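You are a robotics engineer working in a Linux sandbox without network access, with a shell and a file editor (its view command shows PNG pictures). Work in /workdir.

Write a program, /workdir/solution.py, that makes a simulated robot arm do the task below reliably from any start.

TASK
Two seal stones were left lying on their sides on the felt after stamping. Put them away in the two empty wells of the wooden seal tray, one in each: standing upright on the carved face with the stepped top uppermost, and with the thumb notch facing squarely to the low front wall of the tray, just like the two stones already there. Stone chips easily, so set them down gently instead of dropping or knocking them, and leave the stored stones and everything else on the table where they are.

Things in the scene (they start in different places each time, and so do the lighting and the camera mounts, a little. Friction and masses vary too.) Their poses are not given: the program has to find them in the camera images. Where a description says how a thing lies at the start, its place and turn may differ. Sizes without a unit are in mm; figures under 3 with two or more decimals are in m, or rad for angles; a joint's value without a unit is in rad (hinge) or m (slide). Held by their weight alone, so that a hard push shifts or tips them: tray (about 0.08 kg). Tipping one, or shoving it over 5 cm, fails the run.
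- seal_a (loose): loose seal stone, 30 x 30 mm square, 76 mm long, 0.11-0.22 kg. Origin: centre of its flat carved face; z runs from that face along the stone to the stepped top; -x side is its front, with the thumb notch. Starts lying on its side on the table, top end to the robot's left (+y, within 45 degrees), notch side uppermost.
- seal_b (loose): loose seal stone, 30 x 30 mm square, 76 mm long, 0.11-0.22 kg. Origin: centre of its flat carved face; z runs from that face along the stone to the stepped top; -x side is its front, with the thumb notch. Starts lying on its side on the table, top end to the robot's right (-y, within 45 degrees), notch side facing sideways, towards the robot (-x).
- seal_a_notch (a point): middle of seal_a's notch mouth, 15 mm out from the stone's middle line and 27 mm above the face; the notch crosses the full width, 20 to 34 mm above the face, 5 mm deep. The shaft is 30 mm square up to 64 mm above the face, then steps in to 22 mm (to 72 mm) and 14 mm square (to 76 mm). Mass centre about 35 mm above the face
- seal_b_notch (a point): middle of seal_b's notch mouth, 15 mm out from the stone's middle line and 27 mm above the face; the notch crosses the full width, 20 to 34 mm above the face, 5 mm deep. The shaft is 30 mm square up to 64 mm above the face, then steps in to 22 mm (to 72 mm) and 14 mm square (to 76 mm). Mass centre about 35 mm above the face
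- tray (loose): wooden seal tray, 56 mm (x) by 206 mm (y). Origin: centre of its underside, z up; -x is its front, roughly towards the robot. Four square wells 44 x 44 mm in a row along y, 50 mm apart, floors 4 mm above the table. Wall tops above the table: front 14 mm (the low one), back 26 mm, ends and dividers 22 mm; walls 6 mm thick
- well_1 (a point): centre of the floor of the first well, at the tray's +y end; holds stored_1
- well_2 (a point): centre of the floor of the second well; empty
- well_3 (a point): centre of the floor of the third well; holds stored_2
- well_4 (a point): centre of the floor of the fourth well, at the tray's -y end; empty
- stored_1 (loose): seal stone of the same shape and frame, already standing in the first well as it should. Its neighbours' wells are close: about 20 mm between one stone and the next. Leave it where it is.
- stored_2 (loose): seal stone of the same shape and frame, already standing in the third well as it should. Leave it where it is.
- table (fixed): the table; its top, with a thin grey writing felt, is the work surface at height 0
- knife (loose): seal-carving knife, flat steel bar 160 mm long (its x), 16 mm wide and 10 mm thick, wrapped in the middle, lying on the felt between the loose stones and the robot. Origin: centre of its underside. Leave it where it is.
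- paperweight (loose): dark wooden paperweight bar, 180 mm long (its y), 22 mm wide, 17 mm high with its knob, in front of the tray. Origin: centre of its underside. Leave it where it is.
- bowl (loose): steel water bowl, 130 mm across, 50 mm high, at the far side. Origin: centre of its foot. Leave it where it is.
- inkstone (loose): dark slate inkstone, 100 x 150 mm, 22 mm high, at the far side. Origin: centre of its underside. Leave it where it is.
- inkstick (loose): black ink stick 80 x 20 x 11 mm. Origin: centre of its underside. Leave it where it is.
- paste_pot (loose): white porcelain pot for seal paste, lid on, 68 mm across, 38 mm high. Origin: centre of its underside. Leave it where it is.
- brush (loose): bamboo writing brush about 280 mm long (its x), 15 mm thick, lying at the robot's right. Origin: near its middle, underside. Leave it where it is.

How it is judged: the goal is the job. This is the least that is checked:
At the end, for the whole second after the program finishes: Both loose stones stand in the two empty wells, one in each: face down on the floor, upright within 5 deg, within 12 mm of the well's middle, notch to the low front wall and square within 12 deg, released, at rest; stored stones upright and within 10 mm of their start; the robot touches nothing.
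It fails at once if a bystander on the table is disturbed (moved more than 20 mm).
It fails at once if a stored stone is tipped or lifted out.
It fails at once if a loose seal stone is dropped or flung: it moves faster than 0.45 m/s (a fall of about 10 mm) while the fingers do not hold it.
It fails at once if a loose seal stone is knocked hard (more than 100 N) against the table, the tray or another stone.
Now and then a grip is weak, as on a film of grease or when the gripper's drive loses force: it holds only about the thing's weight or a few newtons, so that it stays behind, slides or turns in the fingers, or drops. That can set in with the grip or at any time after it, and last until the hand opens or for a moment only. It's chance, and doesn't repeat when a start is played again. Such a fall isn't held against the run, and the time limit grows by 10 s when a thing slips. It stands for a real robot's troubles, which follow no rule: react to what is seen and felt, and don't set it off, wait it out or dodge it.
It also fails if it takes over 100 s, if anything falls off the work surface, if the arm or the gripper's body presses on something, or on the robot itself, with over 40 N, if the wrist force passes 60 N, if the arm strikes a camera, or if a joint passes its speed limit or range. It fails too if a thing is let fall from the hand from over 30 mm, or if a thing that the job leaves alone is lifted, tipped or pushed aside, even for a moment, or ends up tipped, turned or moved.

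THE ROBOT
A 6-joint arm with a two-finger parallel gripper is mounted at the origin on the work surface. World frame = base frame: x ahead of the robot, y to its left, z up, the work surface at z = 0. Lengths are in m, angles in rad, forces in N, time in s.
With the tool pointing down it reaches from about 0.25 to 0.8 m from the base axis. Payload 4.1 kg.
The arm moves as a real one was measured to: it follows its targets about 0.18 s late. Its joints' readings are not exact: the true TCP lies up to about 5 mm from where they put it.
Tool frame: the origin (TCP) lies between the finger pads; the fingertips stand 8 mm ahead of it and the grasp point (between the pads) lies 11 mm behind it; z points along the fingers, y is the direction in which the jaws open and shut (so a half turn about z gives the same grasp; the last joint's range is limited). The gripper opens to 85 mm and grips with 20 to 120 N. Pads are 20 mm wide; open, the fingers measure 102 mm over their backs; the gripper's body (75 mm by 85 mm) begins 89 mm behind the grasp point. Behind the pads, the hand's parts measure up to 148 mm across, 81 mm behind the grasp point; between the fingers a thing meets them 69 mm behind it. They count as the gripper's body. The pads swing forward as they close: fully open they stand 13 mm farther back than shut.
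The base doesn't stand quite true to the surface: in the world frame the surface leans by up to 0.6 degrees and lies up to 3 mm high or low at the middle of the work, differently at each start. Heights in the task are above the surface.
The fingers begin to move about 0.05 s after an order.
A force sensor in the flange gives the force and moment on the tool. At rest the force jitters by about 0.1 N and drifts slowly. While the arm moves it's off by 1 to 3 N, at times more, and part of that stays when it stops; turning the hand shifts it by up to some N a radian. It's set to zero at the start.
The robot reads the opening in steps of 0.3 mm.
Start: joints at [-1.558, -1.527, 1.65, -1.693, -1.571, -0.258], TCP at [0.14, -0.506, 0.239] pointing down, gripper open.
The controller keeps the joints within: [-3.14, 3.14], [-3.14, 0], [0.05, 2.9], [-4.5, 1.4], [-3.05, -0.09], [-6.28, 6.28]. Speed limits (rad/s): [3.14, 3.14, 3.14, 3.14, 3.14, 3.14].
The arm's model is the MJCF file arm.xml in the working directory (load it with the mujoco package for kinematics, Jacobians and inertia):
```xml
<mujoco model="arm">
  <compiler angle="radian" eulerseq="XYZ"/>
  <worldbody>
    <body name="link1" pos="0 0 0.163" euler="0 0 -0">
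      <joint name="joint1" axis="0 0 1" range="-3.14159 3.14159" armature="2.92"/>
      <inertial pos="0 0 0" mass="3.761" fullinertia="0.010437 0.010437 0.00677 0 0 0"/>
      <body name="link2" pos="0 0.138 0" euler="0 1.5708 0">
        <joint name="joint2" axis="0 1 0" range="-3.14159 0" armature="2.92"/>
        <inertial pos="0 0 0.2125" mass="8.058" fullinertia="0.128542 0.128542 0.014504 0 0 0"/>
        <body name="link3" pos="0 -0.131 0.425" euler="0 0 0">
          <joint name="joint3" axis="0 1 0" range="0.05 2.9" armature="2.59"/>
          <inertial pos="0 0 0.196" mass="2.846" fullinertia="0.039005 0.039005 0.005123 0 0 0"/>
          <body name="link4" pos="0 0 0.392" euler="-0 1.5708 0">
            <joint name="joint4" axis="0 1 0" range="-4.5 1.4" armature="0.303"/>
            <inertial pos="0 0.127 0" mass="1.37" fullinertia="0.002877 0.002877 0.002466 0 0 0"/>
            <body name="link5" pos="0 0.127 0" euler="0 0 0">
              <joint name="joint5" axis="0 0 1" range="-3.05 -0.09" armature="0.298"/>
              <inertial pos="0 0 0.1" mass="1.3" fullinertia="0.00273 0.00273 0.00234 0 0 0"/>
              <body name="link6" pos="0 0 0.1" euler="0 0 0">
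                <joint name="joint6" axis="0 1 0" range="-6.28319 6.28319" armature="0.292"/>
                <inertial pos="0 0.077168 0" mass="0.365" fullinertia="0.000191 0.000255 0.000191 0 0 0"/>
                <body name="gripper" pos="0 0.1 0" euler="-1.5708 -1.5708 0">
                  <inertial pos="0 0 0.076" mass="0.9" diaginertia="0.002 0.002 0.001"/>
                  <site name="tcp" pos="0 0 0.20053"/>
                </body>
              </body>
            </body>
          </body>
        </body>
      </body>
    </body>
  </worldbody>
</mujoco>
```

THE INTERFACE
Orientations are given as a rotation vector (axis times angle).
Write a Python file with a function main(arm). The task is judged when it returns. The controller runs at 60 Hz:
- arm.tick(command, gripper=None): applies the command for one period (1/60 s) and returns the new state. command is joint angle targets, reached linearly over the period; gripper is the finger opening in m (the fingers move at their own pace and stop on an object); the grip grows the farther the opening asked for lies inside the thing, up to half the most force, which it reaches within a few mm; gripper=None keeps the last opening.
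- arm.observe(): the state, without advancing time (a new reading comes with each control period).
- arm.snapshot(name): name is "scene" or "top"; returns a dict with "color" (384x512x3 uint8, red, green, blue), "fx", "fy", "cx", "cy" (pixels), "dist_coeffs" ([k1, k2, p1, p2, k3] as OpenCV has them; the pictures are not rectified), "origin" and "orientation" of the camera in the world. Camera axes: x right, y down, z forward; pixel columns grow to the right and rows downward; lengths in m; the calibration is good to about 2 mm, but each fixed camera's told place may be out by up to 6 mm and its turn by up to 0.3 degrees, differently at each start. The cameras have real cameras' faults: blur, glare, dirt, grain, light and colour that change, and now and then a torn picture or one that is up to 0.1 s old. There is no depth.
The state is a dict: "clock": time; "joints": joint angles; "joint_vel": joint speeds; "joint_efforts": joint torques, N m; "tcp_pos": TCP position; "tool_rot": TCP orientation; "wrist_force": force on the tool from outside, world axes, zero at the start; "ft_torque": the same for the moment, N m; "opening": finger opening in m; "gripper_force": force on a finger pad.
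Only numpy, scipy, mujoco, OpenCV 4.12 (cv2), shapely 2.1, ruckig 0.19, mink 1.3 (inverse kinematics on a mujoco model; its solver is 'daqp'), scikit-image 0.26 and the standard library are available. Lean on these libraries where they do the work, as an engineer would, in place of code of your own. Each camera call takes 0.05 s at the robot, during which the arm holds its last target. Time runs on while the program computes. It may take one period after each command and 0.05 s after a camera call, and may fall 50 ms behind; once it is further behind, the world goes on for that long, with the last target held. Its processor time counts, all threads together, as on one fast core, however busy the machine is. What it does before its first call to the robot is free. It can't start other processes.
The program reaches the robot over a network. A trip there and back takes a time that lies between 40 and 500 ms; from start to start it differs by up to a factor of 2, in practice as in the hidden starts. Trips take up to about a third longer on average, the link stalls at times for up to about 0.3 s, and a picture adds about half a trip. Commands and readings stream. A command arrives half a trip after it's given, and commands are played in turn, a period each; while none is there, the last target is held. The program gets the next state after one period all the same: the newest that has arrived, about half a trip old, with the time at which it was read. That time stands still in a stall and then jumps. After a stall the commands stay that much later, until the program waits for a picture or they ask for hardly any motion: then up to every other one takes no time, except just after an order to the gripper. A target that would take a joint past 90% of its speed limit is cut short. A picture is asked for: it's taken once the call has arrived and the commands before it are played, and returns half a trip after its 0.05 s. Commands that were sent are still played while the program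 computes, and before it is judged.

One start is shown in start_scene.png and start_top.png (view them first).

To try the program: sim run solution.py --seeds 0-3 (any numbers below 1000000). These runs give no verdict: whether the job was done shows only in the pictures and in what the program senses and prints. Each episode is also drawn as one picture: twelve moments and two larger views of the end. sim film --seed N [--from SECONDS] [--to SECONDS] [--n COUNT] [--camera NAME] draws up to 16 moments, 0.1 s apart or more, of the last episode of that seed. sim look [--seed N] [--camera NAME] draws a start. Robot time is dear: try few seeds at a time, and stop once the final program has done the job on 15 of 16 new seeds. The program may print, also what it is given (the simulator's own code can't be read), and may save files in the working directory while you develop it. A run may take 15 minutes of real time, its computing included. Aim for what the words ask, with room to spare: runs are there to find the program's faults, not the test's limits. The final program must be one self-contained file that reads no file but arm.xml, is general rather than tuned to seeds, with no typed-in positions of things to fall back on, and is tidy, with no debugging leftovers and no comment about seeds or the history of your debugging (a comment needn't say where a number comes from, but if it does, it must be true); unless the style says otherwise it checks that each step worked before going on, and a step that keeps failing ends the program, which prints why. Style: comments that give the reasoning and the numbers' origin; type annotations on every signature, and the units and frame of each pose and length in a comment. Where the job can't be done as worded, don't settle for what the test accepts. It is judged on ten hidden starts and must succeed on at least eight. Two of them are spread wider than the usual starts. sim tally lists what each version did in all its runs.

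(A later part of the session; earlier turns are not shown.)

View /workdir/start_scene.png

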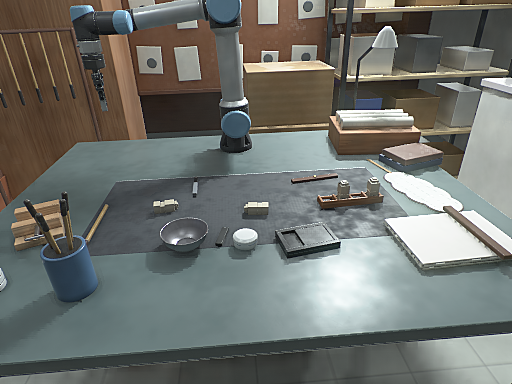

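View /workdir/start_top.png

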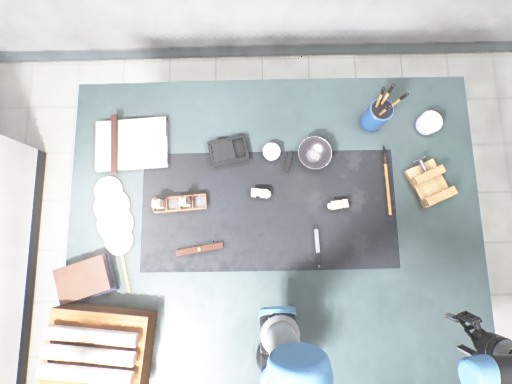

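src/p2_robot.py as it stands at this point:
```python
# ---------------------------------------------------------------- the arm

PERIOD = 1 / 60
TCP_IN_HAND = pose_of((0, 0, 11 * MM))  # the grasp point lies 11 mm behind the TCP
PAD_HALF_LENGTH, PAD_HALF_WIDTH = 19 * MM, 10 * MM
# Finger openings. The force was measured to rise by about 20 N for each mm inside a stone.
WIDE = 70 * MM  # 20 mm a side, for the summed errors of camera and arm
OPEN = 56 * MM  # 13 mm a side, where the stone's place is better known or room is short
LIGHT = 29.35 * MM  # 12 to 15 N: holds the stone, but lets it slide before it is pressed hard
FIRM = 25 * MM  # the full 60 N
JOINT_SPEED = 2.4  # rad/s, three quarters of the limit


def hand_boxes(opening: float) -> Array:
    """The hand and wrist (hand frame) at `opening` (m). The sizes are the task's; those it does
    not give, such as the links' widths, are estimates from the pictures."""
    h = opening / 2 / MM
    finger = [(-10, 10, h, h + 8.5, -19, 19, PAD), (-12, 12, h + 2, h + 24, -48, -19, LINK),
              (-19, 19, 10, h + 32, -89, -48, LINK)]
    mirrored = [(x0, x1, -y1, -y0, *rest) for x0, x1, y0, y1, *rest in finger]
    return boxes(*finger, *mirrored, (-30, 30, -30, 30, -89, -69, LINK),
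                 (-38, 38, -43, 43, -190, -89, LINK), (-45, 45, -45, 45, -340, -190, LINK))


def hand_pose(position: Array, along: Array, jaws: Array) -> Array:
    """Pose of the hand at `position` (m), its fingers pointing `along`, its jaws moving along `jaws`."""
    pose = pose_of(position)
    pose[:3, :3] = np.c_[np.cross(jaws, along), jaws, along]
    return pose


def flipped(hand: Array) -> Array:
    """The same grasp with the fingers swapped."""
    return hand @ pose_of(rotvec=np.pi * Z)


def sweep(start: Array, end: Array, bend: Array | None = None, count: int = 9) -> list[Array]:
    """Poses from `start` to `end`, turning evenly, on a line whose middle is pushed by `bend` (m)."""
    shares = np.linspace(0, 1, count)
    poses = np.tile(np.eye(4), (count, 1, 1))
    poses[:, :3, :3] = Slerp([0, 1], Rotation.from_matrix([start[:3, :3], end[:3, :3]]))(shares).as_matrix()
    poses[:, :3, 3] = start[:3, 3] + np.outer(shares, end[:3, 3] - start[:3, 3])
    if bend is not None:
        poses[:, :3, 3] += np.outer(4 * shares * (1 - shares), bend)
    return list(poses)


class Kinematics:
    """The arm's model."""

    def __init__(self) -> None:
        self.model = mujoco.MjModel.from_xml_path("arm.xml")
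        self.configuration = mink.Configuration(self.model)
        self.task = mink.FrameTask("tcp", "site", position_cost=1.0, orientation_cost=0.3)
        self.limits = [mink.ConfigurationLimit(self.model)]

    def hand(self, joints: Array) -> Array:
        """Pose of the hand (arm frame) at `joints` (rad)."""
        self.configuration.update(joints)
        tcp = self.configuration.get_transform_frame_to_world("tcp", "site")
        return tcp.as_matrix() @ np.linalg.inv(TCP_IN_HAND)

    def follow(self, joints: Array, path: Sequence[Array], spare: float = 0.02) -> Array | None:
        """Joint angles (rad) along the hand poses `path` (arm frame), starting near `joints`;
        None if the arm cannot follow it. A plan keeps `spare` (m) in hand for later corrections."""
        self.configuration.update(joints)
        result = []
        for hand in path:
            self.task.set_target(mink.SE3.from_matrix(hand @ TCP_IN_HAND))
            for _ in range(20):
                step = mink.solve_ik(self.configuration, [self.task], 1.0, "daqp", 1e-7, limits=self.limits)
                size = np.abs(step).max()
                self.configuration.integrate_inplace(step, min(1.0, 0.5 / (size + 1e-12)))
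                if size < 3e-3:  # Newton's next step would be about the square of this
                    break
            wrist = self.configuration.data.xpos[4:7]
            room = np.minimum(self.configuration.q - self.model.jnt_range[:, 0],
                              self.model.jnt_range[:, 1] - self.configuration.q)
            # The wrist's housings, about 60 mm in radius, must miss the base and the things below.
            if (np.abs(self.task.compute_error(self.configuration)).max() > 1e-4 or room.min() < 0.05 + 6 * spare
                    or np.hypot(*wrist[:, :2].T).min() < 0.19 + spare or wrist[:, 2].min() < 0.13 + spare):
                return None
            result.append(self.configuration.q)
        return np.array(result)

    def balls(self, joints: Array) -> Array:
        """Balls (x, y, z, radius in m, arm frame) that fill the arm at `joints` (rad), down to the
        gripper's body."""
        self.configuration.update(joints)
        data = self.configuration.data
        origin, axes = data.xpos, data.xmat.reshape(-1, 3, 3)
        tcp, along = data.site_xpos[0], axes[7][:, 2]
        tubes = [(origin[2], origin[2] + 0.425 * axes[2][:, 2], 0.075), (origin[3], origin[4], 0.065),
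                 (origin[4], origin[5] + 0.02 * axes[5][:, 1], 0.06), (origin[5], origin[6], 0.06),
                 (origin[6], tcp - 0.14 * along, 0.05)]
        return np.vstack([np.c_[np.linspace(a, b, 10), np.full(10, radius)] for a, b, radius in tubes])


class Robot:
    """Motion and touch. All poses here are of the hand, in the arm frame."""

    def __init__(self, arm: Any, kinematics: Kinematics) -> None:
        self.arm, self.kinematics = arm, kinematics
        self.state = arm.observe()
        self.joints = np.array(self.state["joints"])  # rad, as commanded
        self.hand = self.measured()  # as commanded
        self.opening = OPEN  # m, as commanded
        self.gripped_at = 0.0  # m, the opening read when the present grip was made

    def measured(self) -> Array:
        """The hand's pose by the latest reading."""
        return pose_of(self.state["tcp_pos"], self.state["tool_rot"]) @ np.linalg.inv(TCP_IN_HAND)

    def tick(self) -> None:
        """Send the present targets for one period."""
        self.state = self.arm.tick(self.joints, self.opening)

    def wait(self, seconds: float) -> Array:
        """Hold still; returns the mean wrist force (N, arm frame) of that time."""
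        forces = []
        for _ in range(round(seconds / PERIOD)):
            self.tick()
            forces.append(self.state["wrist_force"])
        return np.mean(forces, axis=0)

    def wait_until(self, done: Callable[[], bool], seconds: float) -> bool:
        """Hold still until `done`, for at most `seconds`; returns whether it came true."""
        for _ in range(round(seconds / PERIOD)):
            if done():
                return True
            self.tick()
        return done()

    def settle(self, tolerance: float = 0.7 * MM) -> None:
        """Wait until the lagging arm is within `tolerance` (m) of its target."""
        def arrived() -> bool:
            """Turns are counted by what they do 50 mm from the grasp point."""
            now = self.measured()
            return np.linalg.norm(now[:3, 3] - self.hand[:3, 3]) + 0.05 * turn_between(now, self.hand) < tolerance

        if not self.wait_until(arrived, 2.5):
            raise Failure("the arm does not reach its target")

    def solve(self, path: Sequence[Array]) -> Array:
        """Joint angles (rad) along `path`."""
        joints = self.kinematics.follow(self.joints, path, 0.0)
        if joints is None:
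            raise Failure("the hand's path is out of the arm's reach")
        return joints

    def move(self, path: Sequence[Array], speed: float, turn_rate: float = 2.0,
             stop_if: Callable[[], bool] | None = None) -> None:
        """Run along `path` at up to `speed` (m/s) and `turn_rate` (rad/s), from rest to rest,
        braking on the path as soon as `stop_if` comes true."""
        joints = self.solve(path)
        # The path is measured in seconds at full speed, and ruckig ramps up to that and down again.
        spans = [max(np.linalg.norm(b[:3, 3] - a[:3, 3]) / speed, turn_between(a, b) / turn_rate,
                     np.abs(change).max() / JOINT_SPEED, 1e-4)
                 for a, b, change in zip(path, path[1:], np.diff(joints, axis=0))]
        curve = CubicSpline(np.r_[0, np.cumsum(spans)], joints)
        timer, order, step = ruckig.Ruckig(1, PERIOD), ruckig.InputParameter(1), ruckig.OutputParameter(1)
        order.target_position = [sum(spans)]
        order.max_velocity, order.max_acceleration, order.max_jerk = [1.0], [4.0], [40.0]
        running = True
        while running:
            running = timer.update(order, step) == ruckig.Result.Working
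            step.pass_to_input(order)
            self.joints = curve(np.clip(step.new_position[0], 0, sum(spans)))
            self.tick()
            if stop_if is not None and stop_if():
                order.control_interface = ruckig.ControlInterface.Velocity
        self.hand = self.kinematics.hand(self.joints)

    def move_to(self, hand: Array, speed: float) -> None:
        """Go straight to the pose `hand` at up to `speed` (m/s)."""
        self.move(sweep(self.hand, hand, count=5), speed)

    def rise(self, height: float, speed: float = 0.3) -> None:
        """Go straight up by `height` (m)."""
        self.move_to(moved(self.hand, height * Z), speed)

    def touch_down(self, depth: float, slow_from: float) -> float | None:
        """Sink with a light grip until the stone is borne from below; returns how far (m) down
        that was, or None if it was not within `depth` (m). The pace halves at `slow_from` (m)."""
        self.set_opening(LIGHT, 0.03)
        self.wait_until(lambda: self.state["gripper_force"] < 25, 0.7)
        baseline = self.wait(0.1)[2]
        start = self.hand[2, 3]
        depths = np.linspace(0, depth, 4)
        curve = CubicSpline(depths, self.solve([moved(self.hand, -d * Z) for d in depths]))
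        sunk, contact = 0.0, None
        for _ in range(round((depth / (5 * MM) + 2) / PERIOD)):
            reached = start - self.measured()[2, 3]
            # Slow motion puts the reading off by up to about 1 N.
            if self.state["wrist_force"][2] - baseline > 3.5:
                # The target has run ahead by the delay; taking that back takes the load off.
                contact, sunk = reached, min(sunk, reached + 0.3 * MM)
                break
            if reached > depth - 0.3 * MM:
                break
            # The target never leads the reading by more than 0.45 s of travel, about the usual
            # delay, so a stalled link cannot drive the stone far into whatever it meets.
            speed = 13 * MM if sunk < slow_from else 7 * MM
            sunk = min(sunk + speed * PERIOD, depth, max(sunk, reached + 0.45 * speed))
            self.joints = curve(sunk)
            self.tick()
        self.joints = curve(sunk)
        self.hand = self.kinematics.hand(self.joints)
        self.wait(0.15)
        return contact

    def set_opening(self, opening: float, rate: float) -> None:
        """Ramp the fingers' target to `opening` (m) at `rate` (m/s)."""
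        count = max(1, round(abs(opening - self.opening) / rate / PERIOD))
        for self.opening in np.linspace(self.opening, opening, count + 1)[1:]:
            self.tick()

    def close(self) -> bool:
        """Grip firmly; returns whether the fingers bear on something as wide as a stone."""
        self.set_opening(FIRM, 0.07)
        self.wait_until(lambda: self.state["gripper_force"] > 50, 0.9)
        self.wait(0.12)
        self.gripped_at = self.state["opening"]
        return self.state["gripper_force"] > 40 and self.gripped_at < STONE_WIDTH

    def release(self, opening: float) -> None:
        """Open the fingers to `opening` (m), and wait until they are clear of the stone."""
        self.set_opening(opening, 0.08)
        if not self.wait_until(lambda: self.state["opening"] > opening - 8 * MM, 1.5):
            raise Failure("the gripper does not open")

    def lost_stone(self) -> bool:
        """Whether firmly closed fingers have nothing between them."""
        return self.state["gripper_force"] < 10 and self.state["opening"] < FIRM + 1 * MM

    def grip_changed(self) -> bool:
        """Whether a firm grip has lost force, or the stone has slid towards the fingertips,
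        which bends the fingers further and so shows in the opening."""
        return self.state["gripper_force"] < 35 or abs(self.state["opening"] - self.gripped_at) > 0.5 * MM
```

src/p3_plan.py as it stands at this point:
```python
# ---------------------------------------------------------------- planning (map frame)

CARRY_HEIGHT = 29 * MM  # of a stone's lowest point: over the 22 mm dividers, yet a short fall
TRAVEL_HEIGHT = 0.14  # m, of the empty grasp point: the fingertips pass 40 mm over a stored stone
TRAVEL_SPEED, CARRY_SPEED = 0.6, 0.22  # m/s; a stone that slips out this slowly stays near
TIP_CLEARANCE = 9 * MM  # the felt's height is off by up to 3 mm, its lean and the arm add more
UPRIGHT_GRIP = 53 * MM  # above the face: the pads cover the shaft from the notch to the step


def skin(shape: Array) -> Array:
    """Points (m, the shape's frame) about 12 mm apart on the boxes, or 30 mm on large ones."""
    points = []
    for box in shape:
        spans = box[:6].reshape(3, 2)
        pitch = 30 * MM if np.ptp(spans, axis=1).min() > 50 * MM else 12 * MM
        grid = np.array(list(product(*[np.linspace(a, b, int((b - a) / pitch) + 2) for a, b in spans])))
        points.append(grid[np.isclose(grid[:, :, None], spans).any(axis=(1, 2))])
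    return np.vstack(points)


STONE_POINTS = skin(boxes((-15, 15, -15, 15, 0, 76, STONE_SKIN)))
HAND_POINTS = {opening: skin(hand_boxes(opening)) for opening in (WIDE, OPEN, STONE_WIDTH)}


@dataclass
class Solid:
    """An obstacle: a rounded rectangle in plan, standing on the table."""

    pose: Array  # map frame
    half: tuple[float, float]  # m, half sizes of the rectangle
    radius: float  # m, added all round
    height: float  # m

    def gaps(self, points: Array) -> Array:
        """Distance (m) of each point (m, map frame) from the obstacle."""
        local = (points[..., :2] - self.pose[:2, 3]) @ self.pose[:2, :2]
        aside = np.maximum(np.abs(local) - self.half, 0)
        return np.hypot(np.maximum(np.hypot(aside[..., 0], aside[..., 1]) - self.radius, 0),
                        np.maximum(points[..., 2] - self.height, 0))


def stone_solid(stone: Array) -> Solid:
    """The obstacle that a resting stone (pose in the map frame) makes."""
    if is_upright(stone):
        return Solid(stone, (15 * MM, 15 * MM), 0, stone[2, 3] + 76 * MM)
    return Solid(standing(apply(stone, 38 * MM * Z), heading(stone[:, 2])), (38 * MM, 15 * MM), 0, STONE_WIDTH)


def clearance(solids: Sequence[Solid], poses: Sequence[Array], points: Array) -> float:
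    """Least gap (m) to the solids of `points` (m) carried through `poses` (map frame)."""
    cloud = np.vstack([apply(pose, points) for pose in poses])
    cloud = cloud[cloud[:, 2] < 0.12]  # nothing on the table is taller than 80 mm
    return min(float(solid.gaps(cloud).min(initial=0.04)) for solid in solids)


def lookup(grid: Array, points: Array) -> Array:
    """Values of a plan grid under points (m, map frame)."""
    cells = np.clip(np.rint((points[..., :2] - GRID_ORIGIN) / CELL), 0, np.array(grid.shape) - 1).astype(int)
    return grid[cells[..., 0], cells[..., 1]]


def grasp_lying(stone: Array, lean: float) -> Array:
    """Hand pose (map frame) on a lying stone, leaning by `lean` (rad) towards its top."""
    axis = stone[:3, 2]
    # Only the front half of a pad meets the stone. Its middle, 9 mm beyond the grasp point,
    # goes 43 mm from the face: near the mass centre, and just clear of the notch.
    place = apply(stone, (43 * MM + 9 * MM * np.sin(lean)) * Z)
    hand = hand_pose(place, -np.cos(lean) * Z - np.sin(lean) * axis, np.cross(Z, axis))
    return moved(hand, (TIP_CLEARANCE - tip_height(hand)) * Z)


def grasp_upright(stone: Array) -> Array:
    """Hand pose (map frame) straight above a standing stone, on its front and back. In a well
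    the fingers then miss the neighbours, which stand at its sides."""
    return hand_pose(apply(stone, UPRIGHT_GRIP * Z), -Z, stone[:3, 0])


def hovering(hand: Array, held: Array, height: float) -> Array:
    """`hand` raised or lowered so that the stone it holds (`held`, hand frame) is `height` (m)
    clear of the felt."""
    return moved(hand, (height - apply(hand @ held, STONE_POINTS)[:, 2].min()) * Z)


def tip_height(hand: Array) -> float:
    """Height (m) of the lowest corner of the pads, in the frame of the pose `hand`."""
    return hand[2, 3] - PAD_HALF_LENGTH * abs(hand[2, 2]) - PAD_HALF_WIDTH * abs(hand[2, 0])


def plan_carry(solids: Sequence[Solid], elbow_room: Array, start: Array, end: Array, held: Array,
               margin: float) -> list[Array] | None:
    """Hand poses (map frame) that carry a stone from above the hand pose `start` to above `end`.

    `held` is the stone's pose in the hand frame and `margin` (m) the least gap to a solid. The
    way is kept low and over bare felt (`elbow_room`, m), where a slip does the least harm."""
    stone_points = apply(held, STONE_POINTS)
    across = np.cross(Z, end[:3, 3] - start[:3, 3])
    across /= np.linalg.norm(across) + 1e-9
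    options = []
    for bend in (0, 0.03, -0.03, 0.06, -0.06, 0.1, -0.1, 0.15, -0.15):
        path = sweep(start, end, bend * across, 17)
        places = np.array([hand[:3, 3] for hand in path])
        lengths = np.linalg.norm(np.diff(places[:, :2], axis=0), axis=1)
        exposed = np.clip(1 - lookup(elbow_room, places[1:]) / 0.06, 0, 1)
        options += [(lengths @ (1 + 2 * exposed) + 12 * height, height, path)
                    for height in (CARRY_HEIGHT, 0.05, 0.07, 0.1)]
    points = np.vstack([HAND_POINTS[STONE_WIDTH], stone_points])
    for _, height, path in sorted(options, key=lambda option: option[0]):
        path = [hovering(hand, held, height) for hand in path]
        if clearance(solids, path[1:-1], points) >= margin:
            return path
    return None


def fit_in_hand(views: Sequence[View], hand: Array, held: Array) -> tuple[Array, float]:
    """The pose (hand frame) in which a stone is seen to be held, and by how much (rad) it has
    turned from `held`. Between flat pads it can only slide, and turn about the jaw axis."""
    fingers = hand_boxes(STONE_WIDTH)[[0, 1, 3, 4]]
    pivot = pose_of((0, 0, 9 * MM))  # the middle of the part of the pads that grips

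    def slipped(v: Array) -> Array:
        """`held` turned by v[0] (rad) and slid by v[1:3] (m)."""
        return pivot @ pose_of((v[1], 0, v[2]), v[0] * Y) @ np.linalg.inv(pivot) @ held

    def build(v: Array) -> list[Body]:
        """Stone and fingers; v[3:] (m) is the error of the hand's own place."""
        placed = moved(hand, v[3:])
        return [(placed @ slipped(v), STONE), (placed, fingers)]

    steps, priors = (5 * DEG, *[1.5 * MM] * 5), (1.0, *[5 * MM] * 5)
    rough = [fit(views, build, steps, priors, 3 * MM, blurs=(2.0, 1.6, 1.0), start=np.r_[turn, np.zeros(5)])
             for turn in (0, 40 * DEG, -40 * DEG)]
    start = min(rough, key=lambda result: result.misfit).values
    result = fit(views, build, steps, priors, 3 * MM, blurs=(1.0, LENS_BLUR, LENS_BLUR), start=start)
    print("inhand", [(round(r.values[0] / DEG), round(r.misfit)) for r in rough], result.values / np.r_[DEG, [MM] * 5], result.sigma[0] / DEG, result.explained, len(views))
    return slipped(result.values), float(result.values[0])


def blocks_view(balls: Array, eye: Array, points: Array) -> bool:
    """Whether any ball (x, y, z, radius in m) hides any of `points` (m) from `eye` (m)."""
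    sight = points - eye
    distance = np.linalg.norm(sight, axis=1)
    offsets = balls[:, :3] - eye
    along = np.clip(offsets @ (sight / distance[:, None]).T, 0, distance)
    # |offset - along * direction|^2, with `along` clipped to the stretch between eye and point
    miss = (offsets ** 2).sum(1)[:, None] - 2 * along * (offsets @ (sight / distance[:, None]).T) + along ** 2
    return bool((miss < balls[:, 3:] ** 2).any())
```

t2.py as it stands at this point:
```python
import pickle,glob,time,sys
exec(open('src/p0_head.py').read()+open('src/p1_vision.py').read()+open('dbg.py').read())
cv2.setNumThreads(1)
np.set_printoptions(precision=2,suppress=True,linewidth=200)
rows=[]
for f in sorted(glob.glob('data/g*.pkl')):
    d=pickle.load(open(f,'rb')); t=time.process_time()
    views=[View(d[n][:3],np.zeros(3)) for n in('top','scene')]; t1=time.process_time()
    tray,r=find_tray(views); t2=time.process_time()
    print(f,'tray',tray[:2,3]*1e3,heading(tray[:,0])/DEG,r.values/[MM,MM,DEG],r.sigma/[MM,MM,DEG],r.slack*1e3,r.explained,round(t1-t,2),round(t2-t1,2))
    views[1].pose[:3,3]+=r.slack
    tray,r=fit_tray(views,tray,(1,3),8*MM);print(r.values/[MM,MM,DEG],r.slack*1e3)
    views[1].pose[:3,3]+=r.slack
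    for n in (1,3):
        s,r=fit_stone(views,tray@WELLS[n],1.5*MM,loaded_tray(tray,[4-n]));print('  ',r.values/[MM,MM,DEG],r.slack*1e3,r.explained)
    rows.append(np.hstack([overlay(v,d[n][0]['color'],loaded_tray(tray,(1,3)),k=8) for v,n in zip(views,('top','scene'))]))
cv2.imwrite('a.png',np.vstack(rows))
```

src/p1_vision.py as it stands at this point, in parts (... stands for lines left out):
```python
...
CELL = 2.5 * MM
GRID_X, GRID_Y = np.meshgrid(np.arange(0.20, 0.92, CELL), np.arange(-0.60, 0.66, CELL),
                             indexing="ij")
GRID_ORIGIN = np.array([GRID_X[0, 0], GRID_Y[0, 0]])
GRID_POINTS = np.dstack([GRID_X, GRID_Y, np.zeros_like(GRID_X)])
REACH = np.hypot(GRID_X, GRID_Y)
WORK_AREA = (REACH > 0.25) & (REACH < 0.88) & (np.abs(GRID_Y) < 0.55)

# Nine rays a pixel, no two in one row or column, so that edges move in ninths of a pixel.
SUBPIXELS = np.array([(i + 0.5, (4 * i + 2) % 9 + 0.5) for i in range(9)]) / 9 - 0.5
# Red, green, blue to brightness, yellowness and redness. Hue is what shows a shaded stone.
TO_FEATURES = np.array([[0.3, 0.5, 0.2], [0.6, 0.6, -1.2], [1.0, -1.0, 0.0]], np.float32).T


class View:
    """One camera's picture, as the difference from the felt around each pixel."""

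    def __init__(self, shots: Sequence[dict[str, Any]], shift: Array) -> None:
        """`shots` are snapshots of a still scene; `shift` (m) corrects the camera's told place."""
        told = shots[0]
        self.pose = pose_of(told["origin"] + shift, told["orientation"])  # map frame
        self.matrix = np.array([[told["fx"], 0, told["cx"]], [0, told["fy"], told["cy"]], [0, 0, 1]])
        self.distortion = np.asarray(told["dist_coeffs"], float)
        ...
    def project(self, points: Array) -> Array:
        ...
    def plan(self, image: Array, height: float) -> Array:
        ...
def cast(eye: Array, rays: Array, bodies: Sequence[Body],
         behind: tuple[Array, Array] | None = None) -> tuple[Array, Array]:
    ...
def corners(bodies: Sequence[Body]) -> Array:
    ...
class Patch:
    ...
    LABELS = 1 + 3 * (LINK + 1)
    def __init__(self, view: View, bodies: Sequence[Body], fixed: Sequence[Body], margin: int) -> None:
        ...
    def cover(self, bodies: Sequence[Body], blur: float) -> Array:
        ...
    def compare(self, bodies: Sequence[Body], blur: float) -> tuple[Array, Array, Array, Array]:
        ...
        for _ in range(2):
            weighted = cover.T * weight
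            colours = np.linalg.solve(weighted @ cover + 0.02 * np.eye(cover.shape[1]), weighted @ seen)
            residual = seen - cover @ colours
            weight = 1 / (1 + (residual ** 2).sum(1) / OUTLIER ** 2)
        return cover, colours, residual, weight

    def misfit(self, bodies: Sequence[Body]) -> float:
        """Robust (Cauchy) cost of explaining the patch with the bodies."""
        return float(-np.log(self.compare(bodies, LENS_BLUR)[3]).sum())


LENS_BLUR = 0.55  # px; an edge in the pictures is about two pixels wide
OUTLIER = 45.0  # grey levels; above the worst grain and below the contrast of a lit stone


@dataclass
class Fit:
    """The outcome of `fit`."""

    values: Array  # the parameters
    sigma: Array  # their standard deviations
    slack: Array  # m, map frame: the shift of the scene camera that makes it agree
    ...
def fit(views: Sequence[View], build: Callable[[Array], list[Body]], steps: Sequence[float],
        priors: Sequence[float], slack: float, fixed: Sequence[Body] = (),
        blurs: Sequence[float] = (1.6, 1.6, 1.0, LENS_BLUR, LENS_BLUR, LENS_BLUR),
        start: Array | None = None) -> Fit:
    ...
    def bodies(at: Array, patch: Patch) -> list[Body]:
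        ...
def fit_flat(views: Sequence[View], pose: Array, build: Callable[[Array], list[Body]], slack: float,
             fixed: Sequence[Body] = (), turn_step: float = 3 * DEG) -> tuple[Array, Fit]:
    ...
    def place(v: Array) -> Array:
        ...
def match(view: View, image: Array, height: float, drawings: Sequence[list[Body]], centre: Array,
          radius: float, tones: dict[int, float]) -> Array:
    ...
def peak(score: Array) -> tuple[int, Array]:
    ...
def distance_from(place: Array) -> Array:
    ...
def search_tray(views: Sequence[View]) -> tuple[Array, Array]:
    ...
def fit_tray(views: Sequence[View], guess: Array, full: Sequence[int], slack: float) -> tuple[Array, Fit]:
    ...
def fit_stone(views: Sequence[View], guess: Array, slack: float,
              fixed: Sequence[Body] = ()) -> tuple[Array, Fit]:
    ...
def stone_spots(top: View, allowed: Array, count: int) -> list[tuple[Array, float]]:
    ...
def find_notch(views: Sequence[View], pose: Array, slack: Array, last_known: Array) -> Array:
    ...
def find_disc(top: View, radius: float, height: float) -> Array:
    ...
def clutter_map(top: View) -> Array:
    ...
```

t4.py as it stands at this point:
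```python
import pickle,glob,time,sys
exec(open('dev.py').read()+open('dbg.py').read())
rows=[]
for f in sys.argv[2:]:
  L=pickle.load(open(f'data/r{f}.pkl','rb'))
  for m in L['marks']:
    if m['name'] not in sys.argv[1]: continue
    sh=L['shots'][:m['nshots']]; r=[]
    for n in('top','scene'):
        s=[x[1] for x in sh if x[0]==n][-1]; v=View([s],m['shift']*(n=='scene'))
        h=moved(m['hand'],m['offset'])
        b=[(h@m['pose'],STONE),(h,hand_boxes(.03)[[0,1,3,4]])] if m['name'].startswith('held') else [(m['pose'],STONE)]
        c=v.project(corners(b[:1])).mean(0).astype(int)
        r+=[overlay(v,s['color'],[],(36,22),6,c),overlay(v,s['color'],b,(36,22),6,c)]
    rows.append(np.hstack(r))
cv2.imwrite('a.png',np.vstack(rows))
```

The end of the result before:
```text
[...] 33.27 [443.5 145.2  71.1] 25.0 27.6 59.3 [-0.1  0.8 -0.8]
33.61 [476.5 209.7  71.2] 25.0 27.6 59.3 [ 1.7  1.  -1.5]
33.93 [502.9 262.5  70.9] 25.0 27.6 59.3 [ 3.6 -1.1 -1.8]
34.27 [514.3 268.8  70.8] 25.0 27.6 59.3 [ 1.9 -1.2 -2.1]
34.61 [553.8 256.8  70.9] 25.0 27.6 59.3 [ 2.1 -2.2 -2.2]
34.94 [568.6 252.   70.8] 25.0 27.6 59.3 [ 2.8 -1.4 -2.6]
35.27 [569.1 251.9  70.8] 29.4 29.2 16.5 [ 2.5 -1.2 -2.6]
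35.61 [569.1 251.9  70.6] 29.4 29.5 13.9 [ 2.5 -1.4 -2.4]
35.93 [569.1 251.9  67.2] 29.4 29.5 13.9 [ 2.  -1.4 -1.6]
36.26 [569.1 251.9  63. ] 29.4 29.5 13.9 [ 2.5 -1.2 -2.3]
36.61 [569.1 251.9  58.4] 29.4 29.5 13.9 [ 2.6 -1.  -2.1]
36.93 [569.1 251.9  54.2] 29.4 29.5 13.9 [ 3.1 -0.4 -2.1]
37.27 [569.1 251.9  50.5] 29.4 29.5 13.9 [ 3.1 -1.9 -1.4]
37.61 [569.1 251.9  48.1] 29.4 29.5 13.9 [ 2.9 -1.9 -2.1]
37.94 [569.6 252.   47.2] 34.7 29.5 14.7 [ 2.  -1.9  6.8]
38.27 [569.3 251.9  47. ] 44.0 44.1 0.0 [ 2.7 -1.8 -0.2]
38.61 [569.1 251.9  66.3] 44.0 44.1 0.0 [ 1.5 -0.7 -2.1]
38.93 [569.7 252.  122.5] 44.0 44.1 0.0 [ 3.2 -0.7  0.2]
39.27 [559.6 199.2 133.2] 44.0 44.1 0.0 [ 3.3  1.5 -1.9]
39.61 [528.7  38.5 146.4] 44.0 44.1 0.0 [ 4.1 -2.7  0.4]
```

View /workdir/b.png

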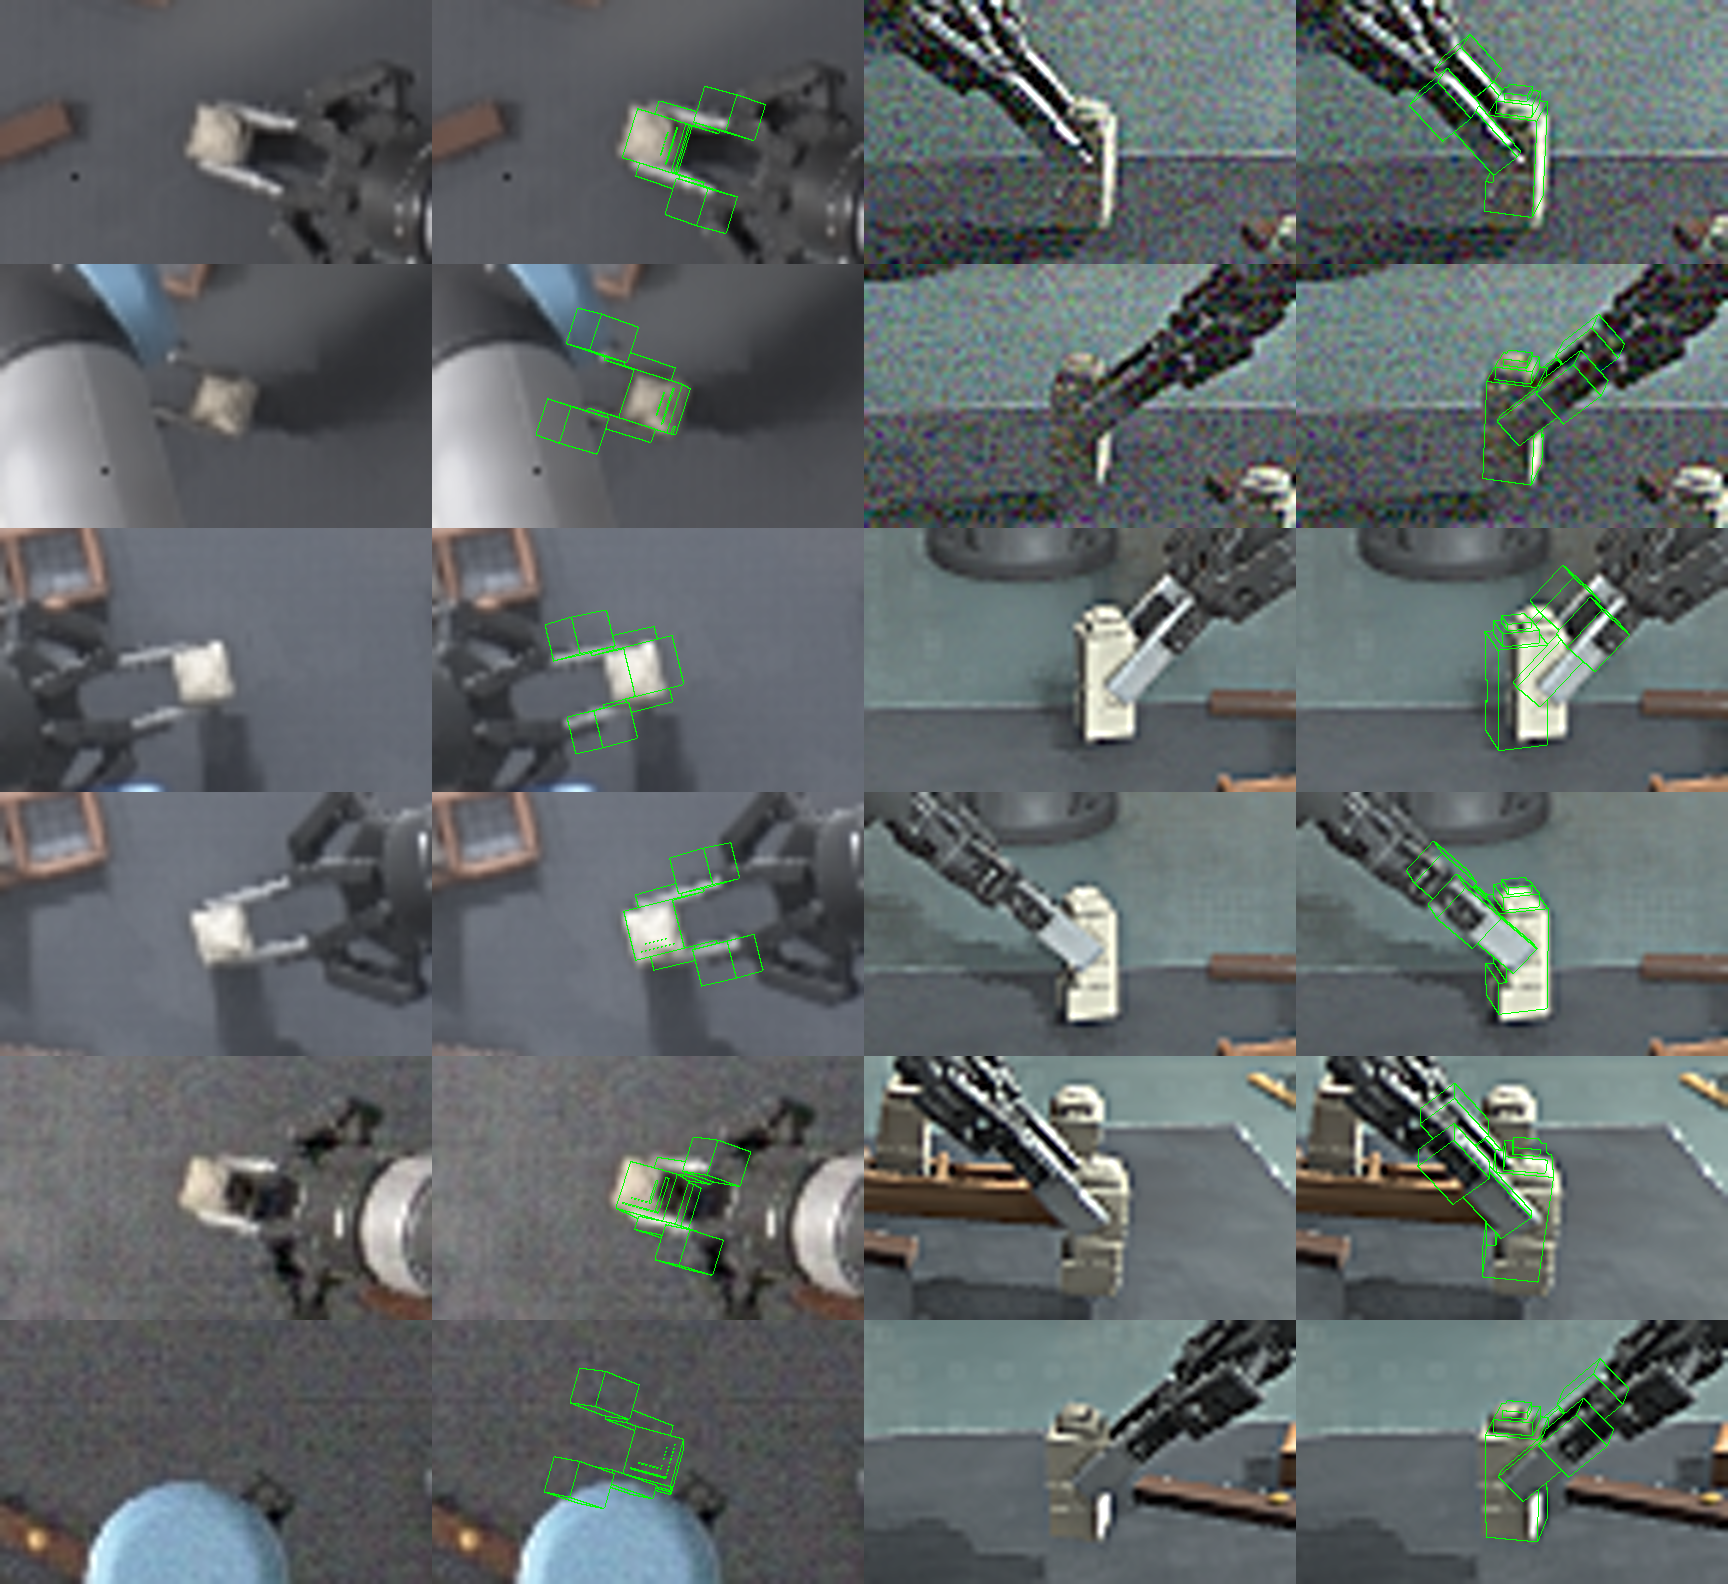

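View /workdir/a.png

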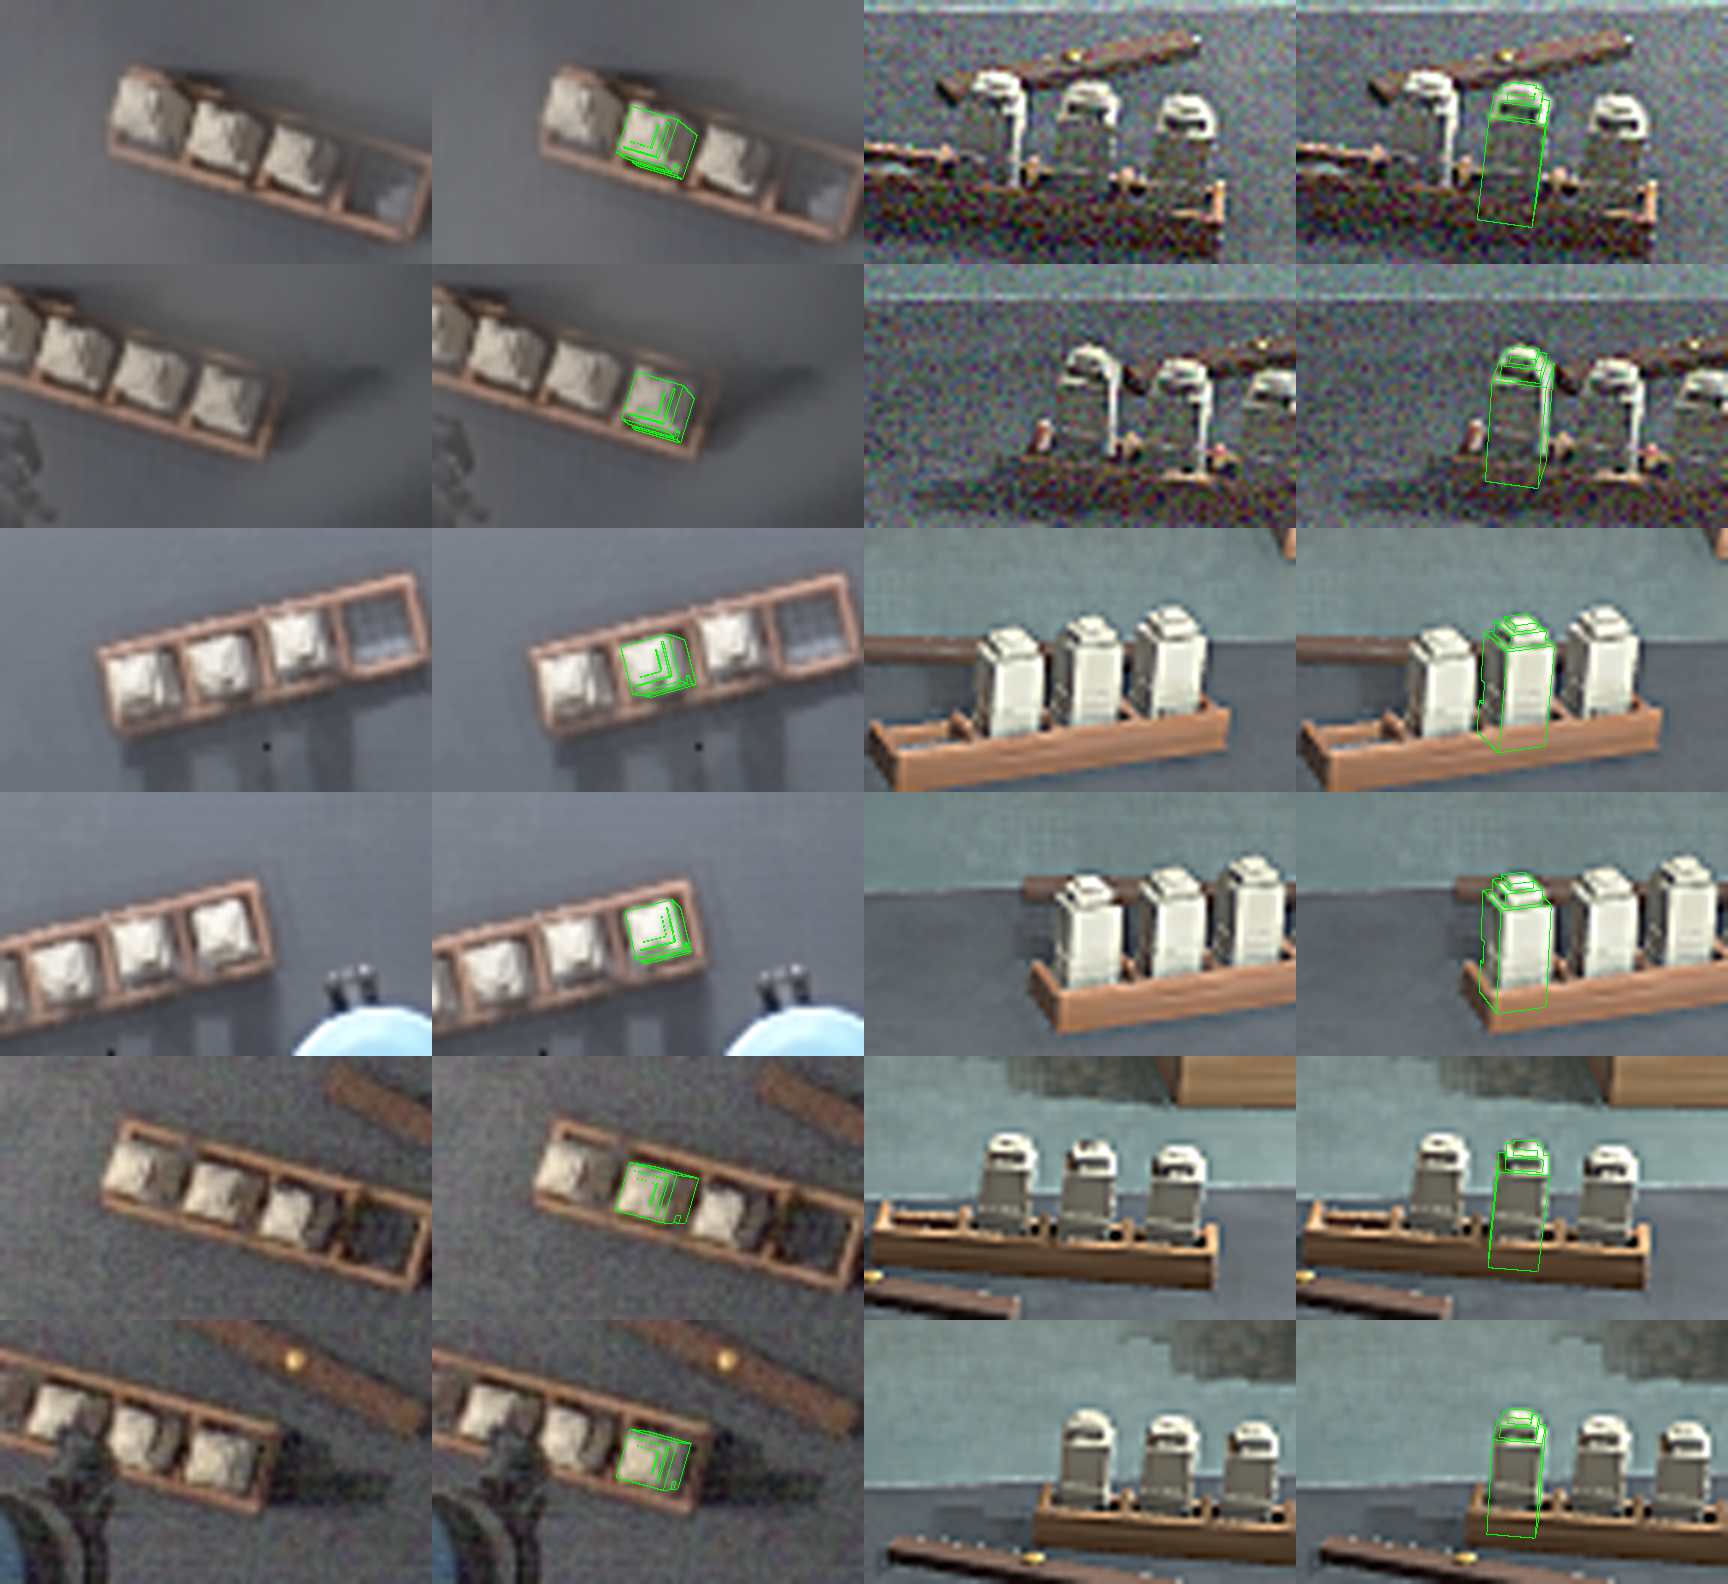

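```bash
cd /workdir; python - <<'E'
s=open('src/p2_robot.py').read()
s=s.replace('''    finger = [(-10, 10, h, h + 8.5, -19, 19, PAD), (-12, 12, h + 2, h + 24, -48, -19, LINK),
              (-19, 19, 10, h + 32, -89, -48, LINK)]''','''    finger = [(-10, 10, h, h + 7, -46, 19, PAD), (-10, 10, h + 7, h + 22, -50, -24, LINK),
              (-19, 19, 10, h + 32, -89, -46, LINK)]''')
open('src/p2_robot.py','w').write(s)
s=open('src/p3_plan.py').read()
a=s.index('def fit_in_hand'); b=s.index('def blocks_view')
s=s[:a]+'''def fit_in_hand(views: Sequence[View], hand: Array, held: Array, suspect: bool) -> tuple[Array, float]:
    """The pose (hand frame) in which a stone is seen to be held, and by how much (rad) it has
    turned from `held`. Between flat pads it can only slide, and turn about the jaw axis.
    `hand` is in the map frame; `suspect` says that the grip was felt to weaken."""
    fingers = hand_boxes(STONE_WIDTH)[[0, 1, 3, 4]]
    pivot = pose_of((0, 0, 9 * MM))  # the middle of the part of the pads that grips

    def slipped(v: Array) -> Array:
        """`held` turned by v[0] (rad) and slid by v[1:3] (m)."""
        return pivot @ pose_of((v[1], 0, v[2]), v[0] * Y) @ np.linalg.inv(pivot) @ held

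    def build(v: Array) -> list[Body]:
        """Stone and fingers; v[3:] (m) is the error of the hand's own place."""
        placed = moved(hand, v[3:])
        return [(placed @ slipped(v), STONE), (placed, fingers)]

    def attempt(start: Array, blurs: Sequence[float]) -> Fit:
        """A fit from the parameters `start`."""
        return fit(views, build, (5 * DEG, *[1.5 * MM] * 5), (1.0, *[5 * MM] * 5), 3 * MM, blurs=blurs, start=start)

    best = attempt(np.zeros(6), (2.0, 1.6, 1.0, LENS_BLUR, LENS_BLUR))
    # Each fit stays within about 20 degrees of its start, so wider turns are tried one by one.
    # They begin from the told pose and from the first fit's, and the likeliest two are followed up.
    starts = [np.r_[turn * DEG, 0, 0, share * best.values[3:]]
              for turn in (-90, -70, -50, -30, 30, 50, 70, 90) for share in (0, 1)]
    patches = [Patch(view, build(np.zeros(6)), (), 10) for view in views]
    starts.sort(key=lambda start: sum(patch.misfit(build(start), 1.6) for patch in patches))
    rival = min((attempt(start, (2.0, 1.6, 1.0, LENS_BLUR, LENS_BLUR)) for start in starts[:2]),
                key=lambda result: result.misfit)
    print("inhand", suspect, round(best.values[0] / DEG), round(best.misfit), round(rival.values[0] / DEG), round(rival.misfit), best.values[1:] / MM, best.explained)
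    # Unless the grip was felt to weaken, a turn is unlikely and must be plain to see.
    if rival.misfit < best.misfit * (1.0 if suspect else 1.25):
        best = rival
    return slipped(best.values), float(best.values[0])


'''+s[b:]
open('src/p3_plan.py','w').write(s)
s=open('src/p1_vision.py').read()
s=s.replace('''    def misfit(self, bodies: Sequence[Body]) -> float:
        """Robust (Cauchy) cost of explaining the patch with the bodies."""
        return float(-np.log(self.compare(bodies, LENS_BLUR)[3]).sum())


LENS_BLUR = 0.55  # px; an edge in the pictures is about two pixels wide
OUTLIER = 45.0  # grey levels; above the worst grain and below the contrast of a lit stone
''','''    def misfit(self, bodies: Sequence[Body], blur: float = LENS_BLUR) -> float:
        """Robust (Cauchy) cost of explaining the patch with the bodies."""
        return float(-np.log(self.compare(bodies, blur)[3]).sum())
''')
s=s.replace('''

class View:''','''LENS_BLUR = 0.55  # px; an edge in the pictures is about two pixels wide
OUTLIER = 45.0  # grey levels; above the worst grain and below the contrast of a lit stone


class View:''',1)
open('src/p1_vision.py','w').write(s)
E
cat src/p[0-4]*.py src/spy.py > dev.py
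cat > t6.py <<'E'
import pickle,glob,time,sys
exec(open('dev.py').read()+open('dbg.py').read())
cv2.setNumThreads(1)
np.set_printoptions(precision=1)
for f in sys.argv[1:]:
  L=pickle.load(open(f'data/r{f}.pkl','rb'))
  for m in L['marks']:
    if m['name']!='held1': continue
    sh=L['shots'][:m['nshots']]; sh=[x for x in sh if x[2]==sh[-1][2]]
    views=[View([x[1] for x in sh if x[0]==n],m['shift']*(n=='scene')) for n in('top','scene') if any(x[0]==n for x in sh)]
    h=moved(m['hand'],m['offset']); pv=pose_of((0,0,.009)); print(f,len(views))
    for t in (0,20,-20,45,-45,75,-75):
        t0=time.process_time(); print(t,end=' ')
        s,turn=fit_in_hand(views,h,pv@pose_of(rotvec=-t*DEG*Y)@np.linalg.inv(pv)@m['pose'],True)
    print(time.process_time()-t0)
E
export OMP_NUM_THREADS=1 OPENBLAS_NUM_THREADS=1; for f in 3974622 3898525 3890253; do python t6.py $f > o$f.txt & done; wait; cat o3*.txt
```

```text
3890253 2
0 inhand True -1 -209 -33 -205 [-0.7  7.   2.1 -0.7  2.3] [0.6 0.1]
20 inhand True -2 -183 22 -226 [ 2.7  5.3  2.9  0.6 -0.5] [0.5 0.1]
-20 inhand True -8 -214 -53 -204 [ 5.2  9.5  2.8  0.6 -0.9] [0.5 0.1]
45 inhand True 9 -200 45 -210 [ 1.2 -7.3  2.3 -0.5  1.8] [0.6 0.1]
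-45 inhand True -4 -185 -74 -199 [ 5.9 -1.8  2.6  0.2  0.5] [0.5 0.1]
75 inhand True 35 -190 46 -200 [ 3.  -8.4  2.3 -0.7  1.6] [0.6 0.1]
-75 inhand True 7 -149 -75 -208 [-5.5 -2.2  2.  -0.8  4.9] [0.3 0.1]
0.8842695330000003
3890253 1
0 inhand True -1 -50 -2 -53 [ 3.1  3.   1.  -0.3  1.1] [0.2]
20 inhand True 19 -52 87 -63 [ 0.   2.8 -5.3 -1.5  5.8] [0.2]
-20 inhand True -18 -46 -25 -54 [ 0.8  2.6  3.2 -0.   7.7] [0.2]
45 inhand True 25 -47 43 -55 [ 2.5  3.6 -1.9 -1.7  8.8] [0.2]
-45 inhand True -26 -45 -46 -53 [-1.2 -2.2 -2.8 -0.3  4.3] [0.1]
75 inhand True -2 -30 76 -55 [ 0.6 -0.  -0.7 -0.   4.2] [0.1]
-75 inhand True -5 -56 -76 -54 [ 3.3 -1.6  0.7 -1.6  9.3] [0.2]
0.698114051000001
3898525 2
0 inhand True 1 -411 -24 -257 [ 0.7 -5.9 -2.4  7.4  0.5] [0.7 0.5]
20 inhand True -3 -264 34 -289 [ 6.4 -3.2 -1.1 -1.  -5.6] [0.6 0.3]
-20 inhand True -19 -406 -19 -426 [ 1.1 -9.5 -1.8  5.  -5.4] [0.7 0.5]
45 inhand True 17 -244 -109 -316 [ 4.7 -3.1 -0.2 -5.3 -1.5] [0.6 0.2]
-45 inhand True -10 -232 -44 -415 [10.3  1.3 -2.   4.  -9. ] [0.6 0.2]
75 inhand True 11 -155 -96 -330 [-2.9  0.6 -1.  -0.9 -2.9] [0.2 0.2]
-75 inhand True 39 -181 106 -380 [ 2.3 12.1 -0.9 -1.5 -5.5] [0.2 0.3]
0.8407450360000004
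3898525 2
0 inhand True 1 -406 0 -406 [-2.5  6.5 -0.3 -1.9 -1.1] [0.7 0.6]
20 inhand True 21 -409 20 -407 [-2.3  6.4  0.  -2.2  3.3] [0.7 0.6]
-20 inhand True -19 -405 -20 -407 [-2.5  3.6 -0.6  0.2 -1.4] [0.7 0.6]
45 inhand True 39 -375 45 -407 [-1.7  4.5  0.5 -4.3 -2.9] [0.7 0.5]
-45 inhand True -20 -281 -44 -406 [  1.3  -7.5   1.7 -10.5   1.2] [0.6 0.3]
75 inhand True 25 -147 76 -407 [ 6.6  5.1 -1.5  3.8 -1.5] [0.3 0.2]
-75 inhand True -14 -137 -75 -407 [ -3.6 -11.7  -1.    0.9  -1.9] [0.2 0.2]
0.8766737849999995
3974622 2
0 inhand True 0 -265 -24 -194 [ 4.2 11.4  0.7 -1.4  1.5] [0.7 0.3]
20 inhand True 3 -192 22 -256 [ 1.8 -0.2  0.3 -3.2  1.1] [0.7 0.1]
-20 inhand True -10 -196 -28 -216 [ 3.4  5.3  0.5 -2.3  1.2] [0.7 0.1]
45 inhand True 18 -188 47 -259 [  1.3 -10.    0.4  -2.4  -1.1] [0.7 0.1]
-45 inhand True -17 -178 -45 -264 [ 3.3  0.7  0.  -3.8  4.3] [0.6 0.1]
75 inhand True 35 -152 76 -262 [  2.8 -10.7   0.7  -2.    2. ] [0.6 0.1]
-75 inhand True -4 -135 -75 -263 [11.6 -0.2  0.8 -1.8  1.9] [0.5 0.1]
0.8206351969999996
3974622 2
0 inhand True 0 -110 -3 -101 [-1.  10.2  0.2  5.4  2.1] [0.2 0.1]
20 inhand True 19 -105 20 -112 [-3.3  9.6 -0.4  3.4  5.5] [0.2 0.1]
-20 inhand True -20 -110 -21 -110 [-2.1  8.9 -0.4  3.5  2.9] [0.2 0.1]
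45 inhand True 41 -94 44 -111 [-3.2  7.8 -0.7  3.1  6.1] [0.2 0.1]
-45 inhand True -20 -73 -46 -109 [ 0.3 -4.4  2.4 10.   7.4] [0.2 0.1]
75 inhand True 31 -57 74 -109 [ 4.8  9.8 -2.1 -1.6  7.3] [0.1 0.1]
-75 inhand True -15 -44 -76 -112 [5.9 2.  0.3 4.5 5. ] [0.1 0.1]
0.8734269280000007
```

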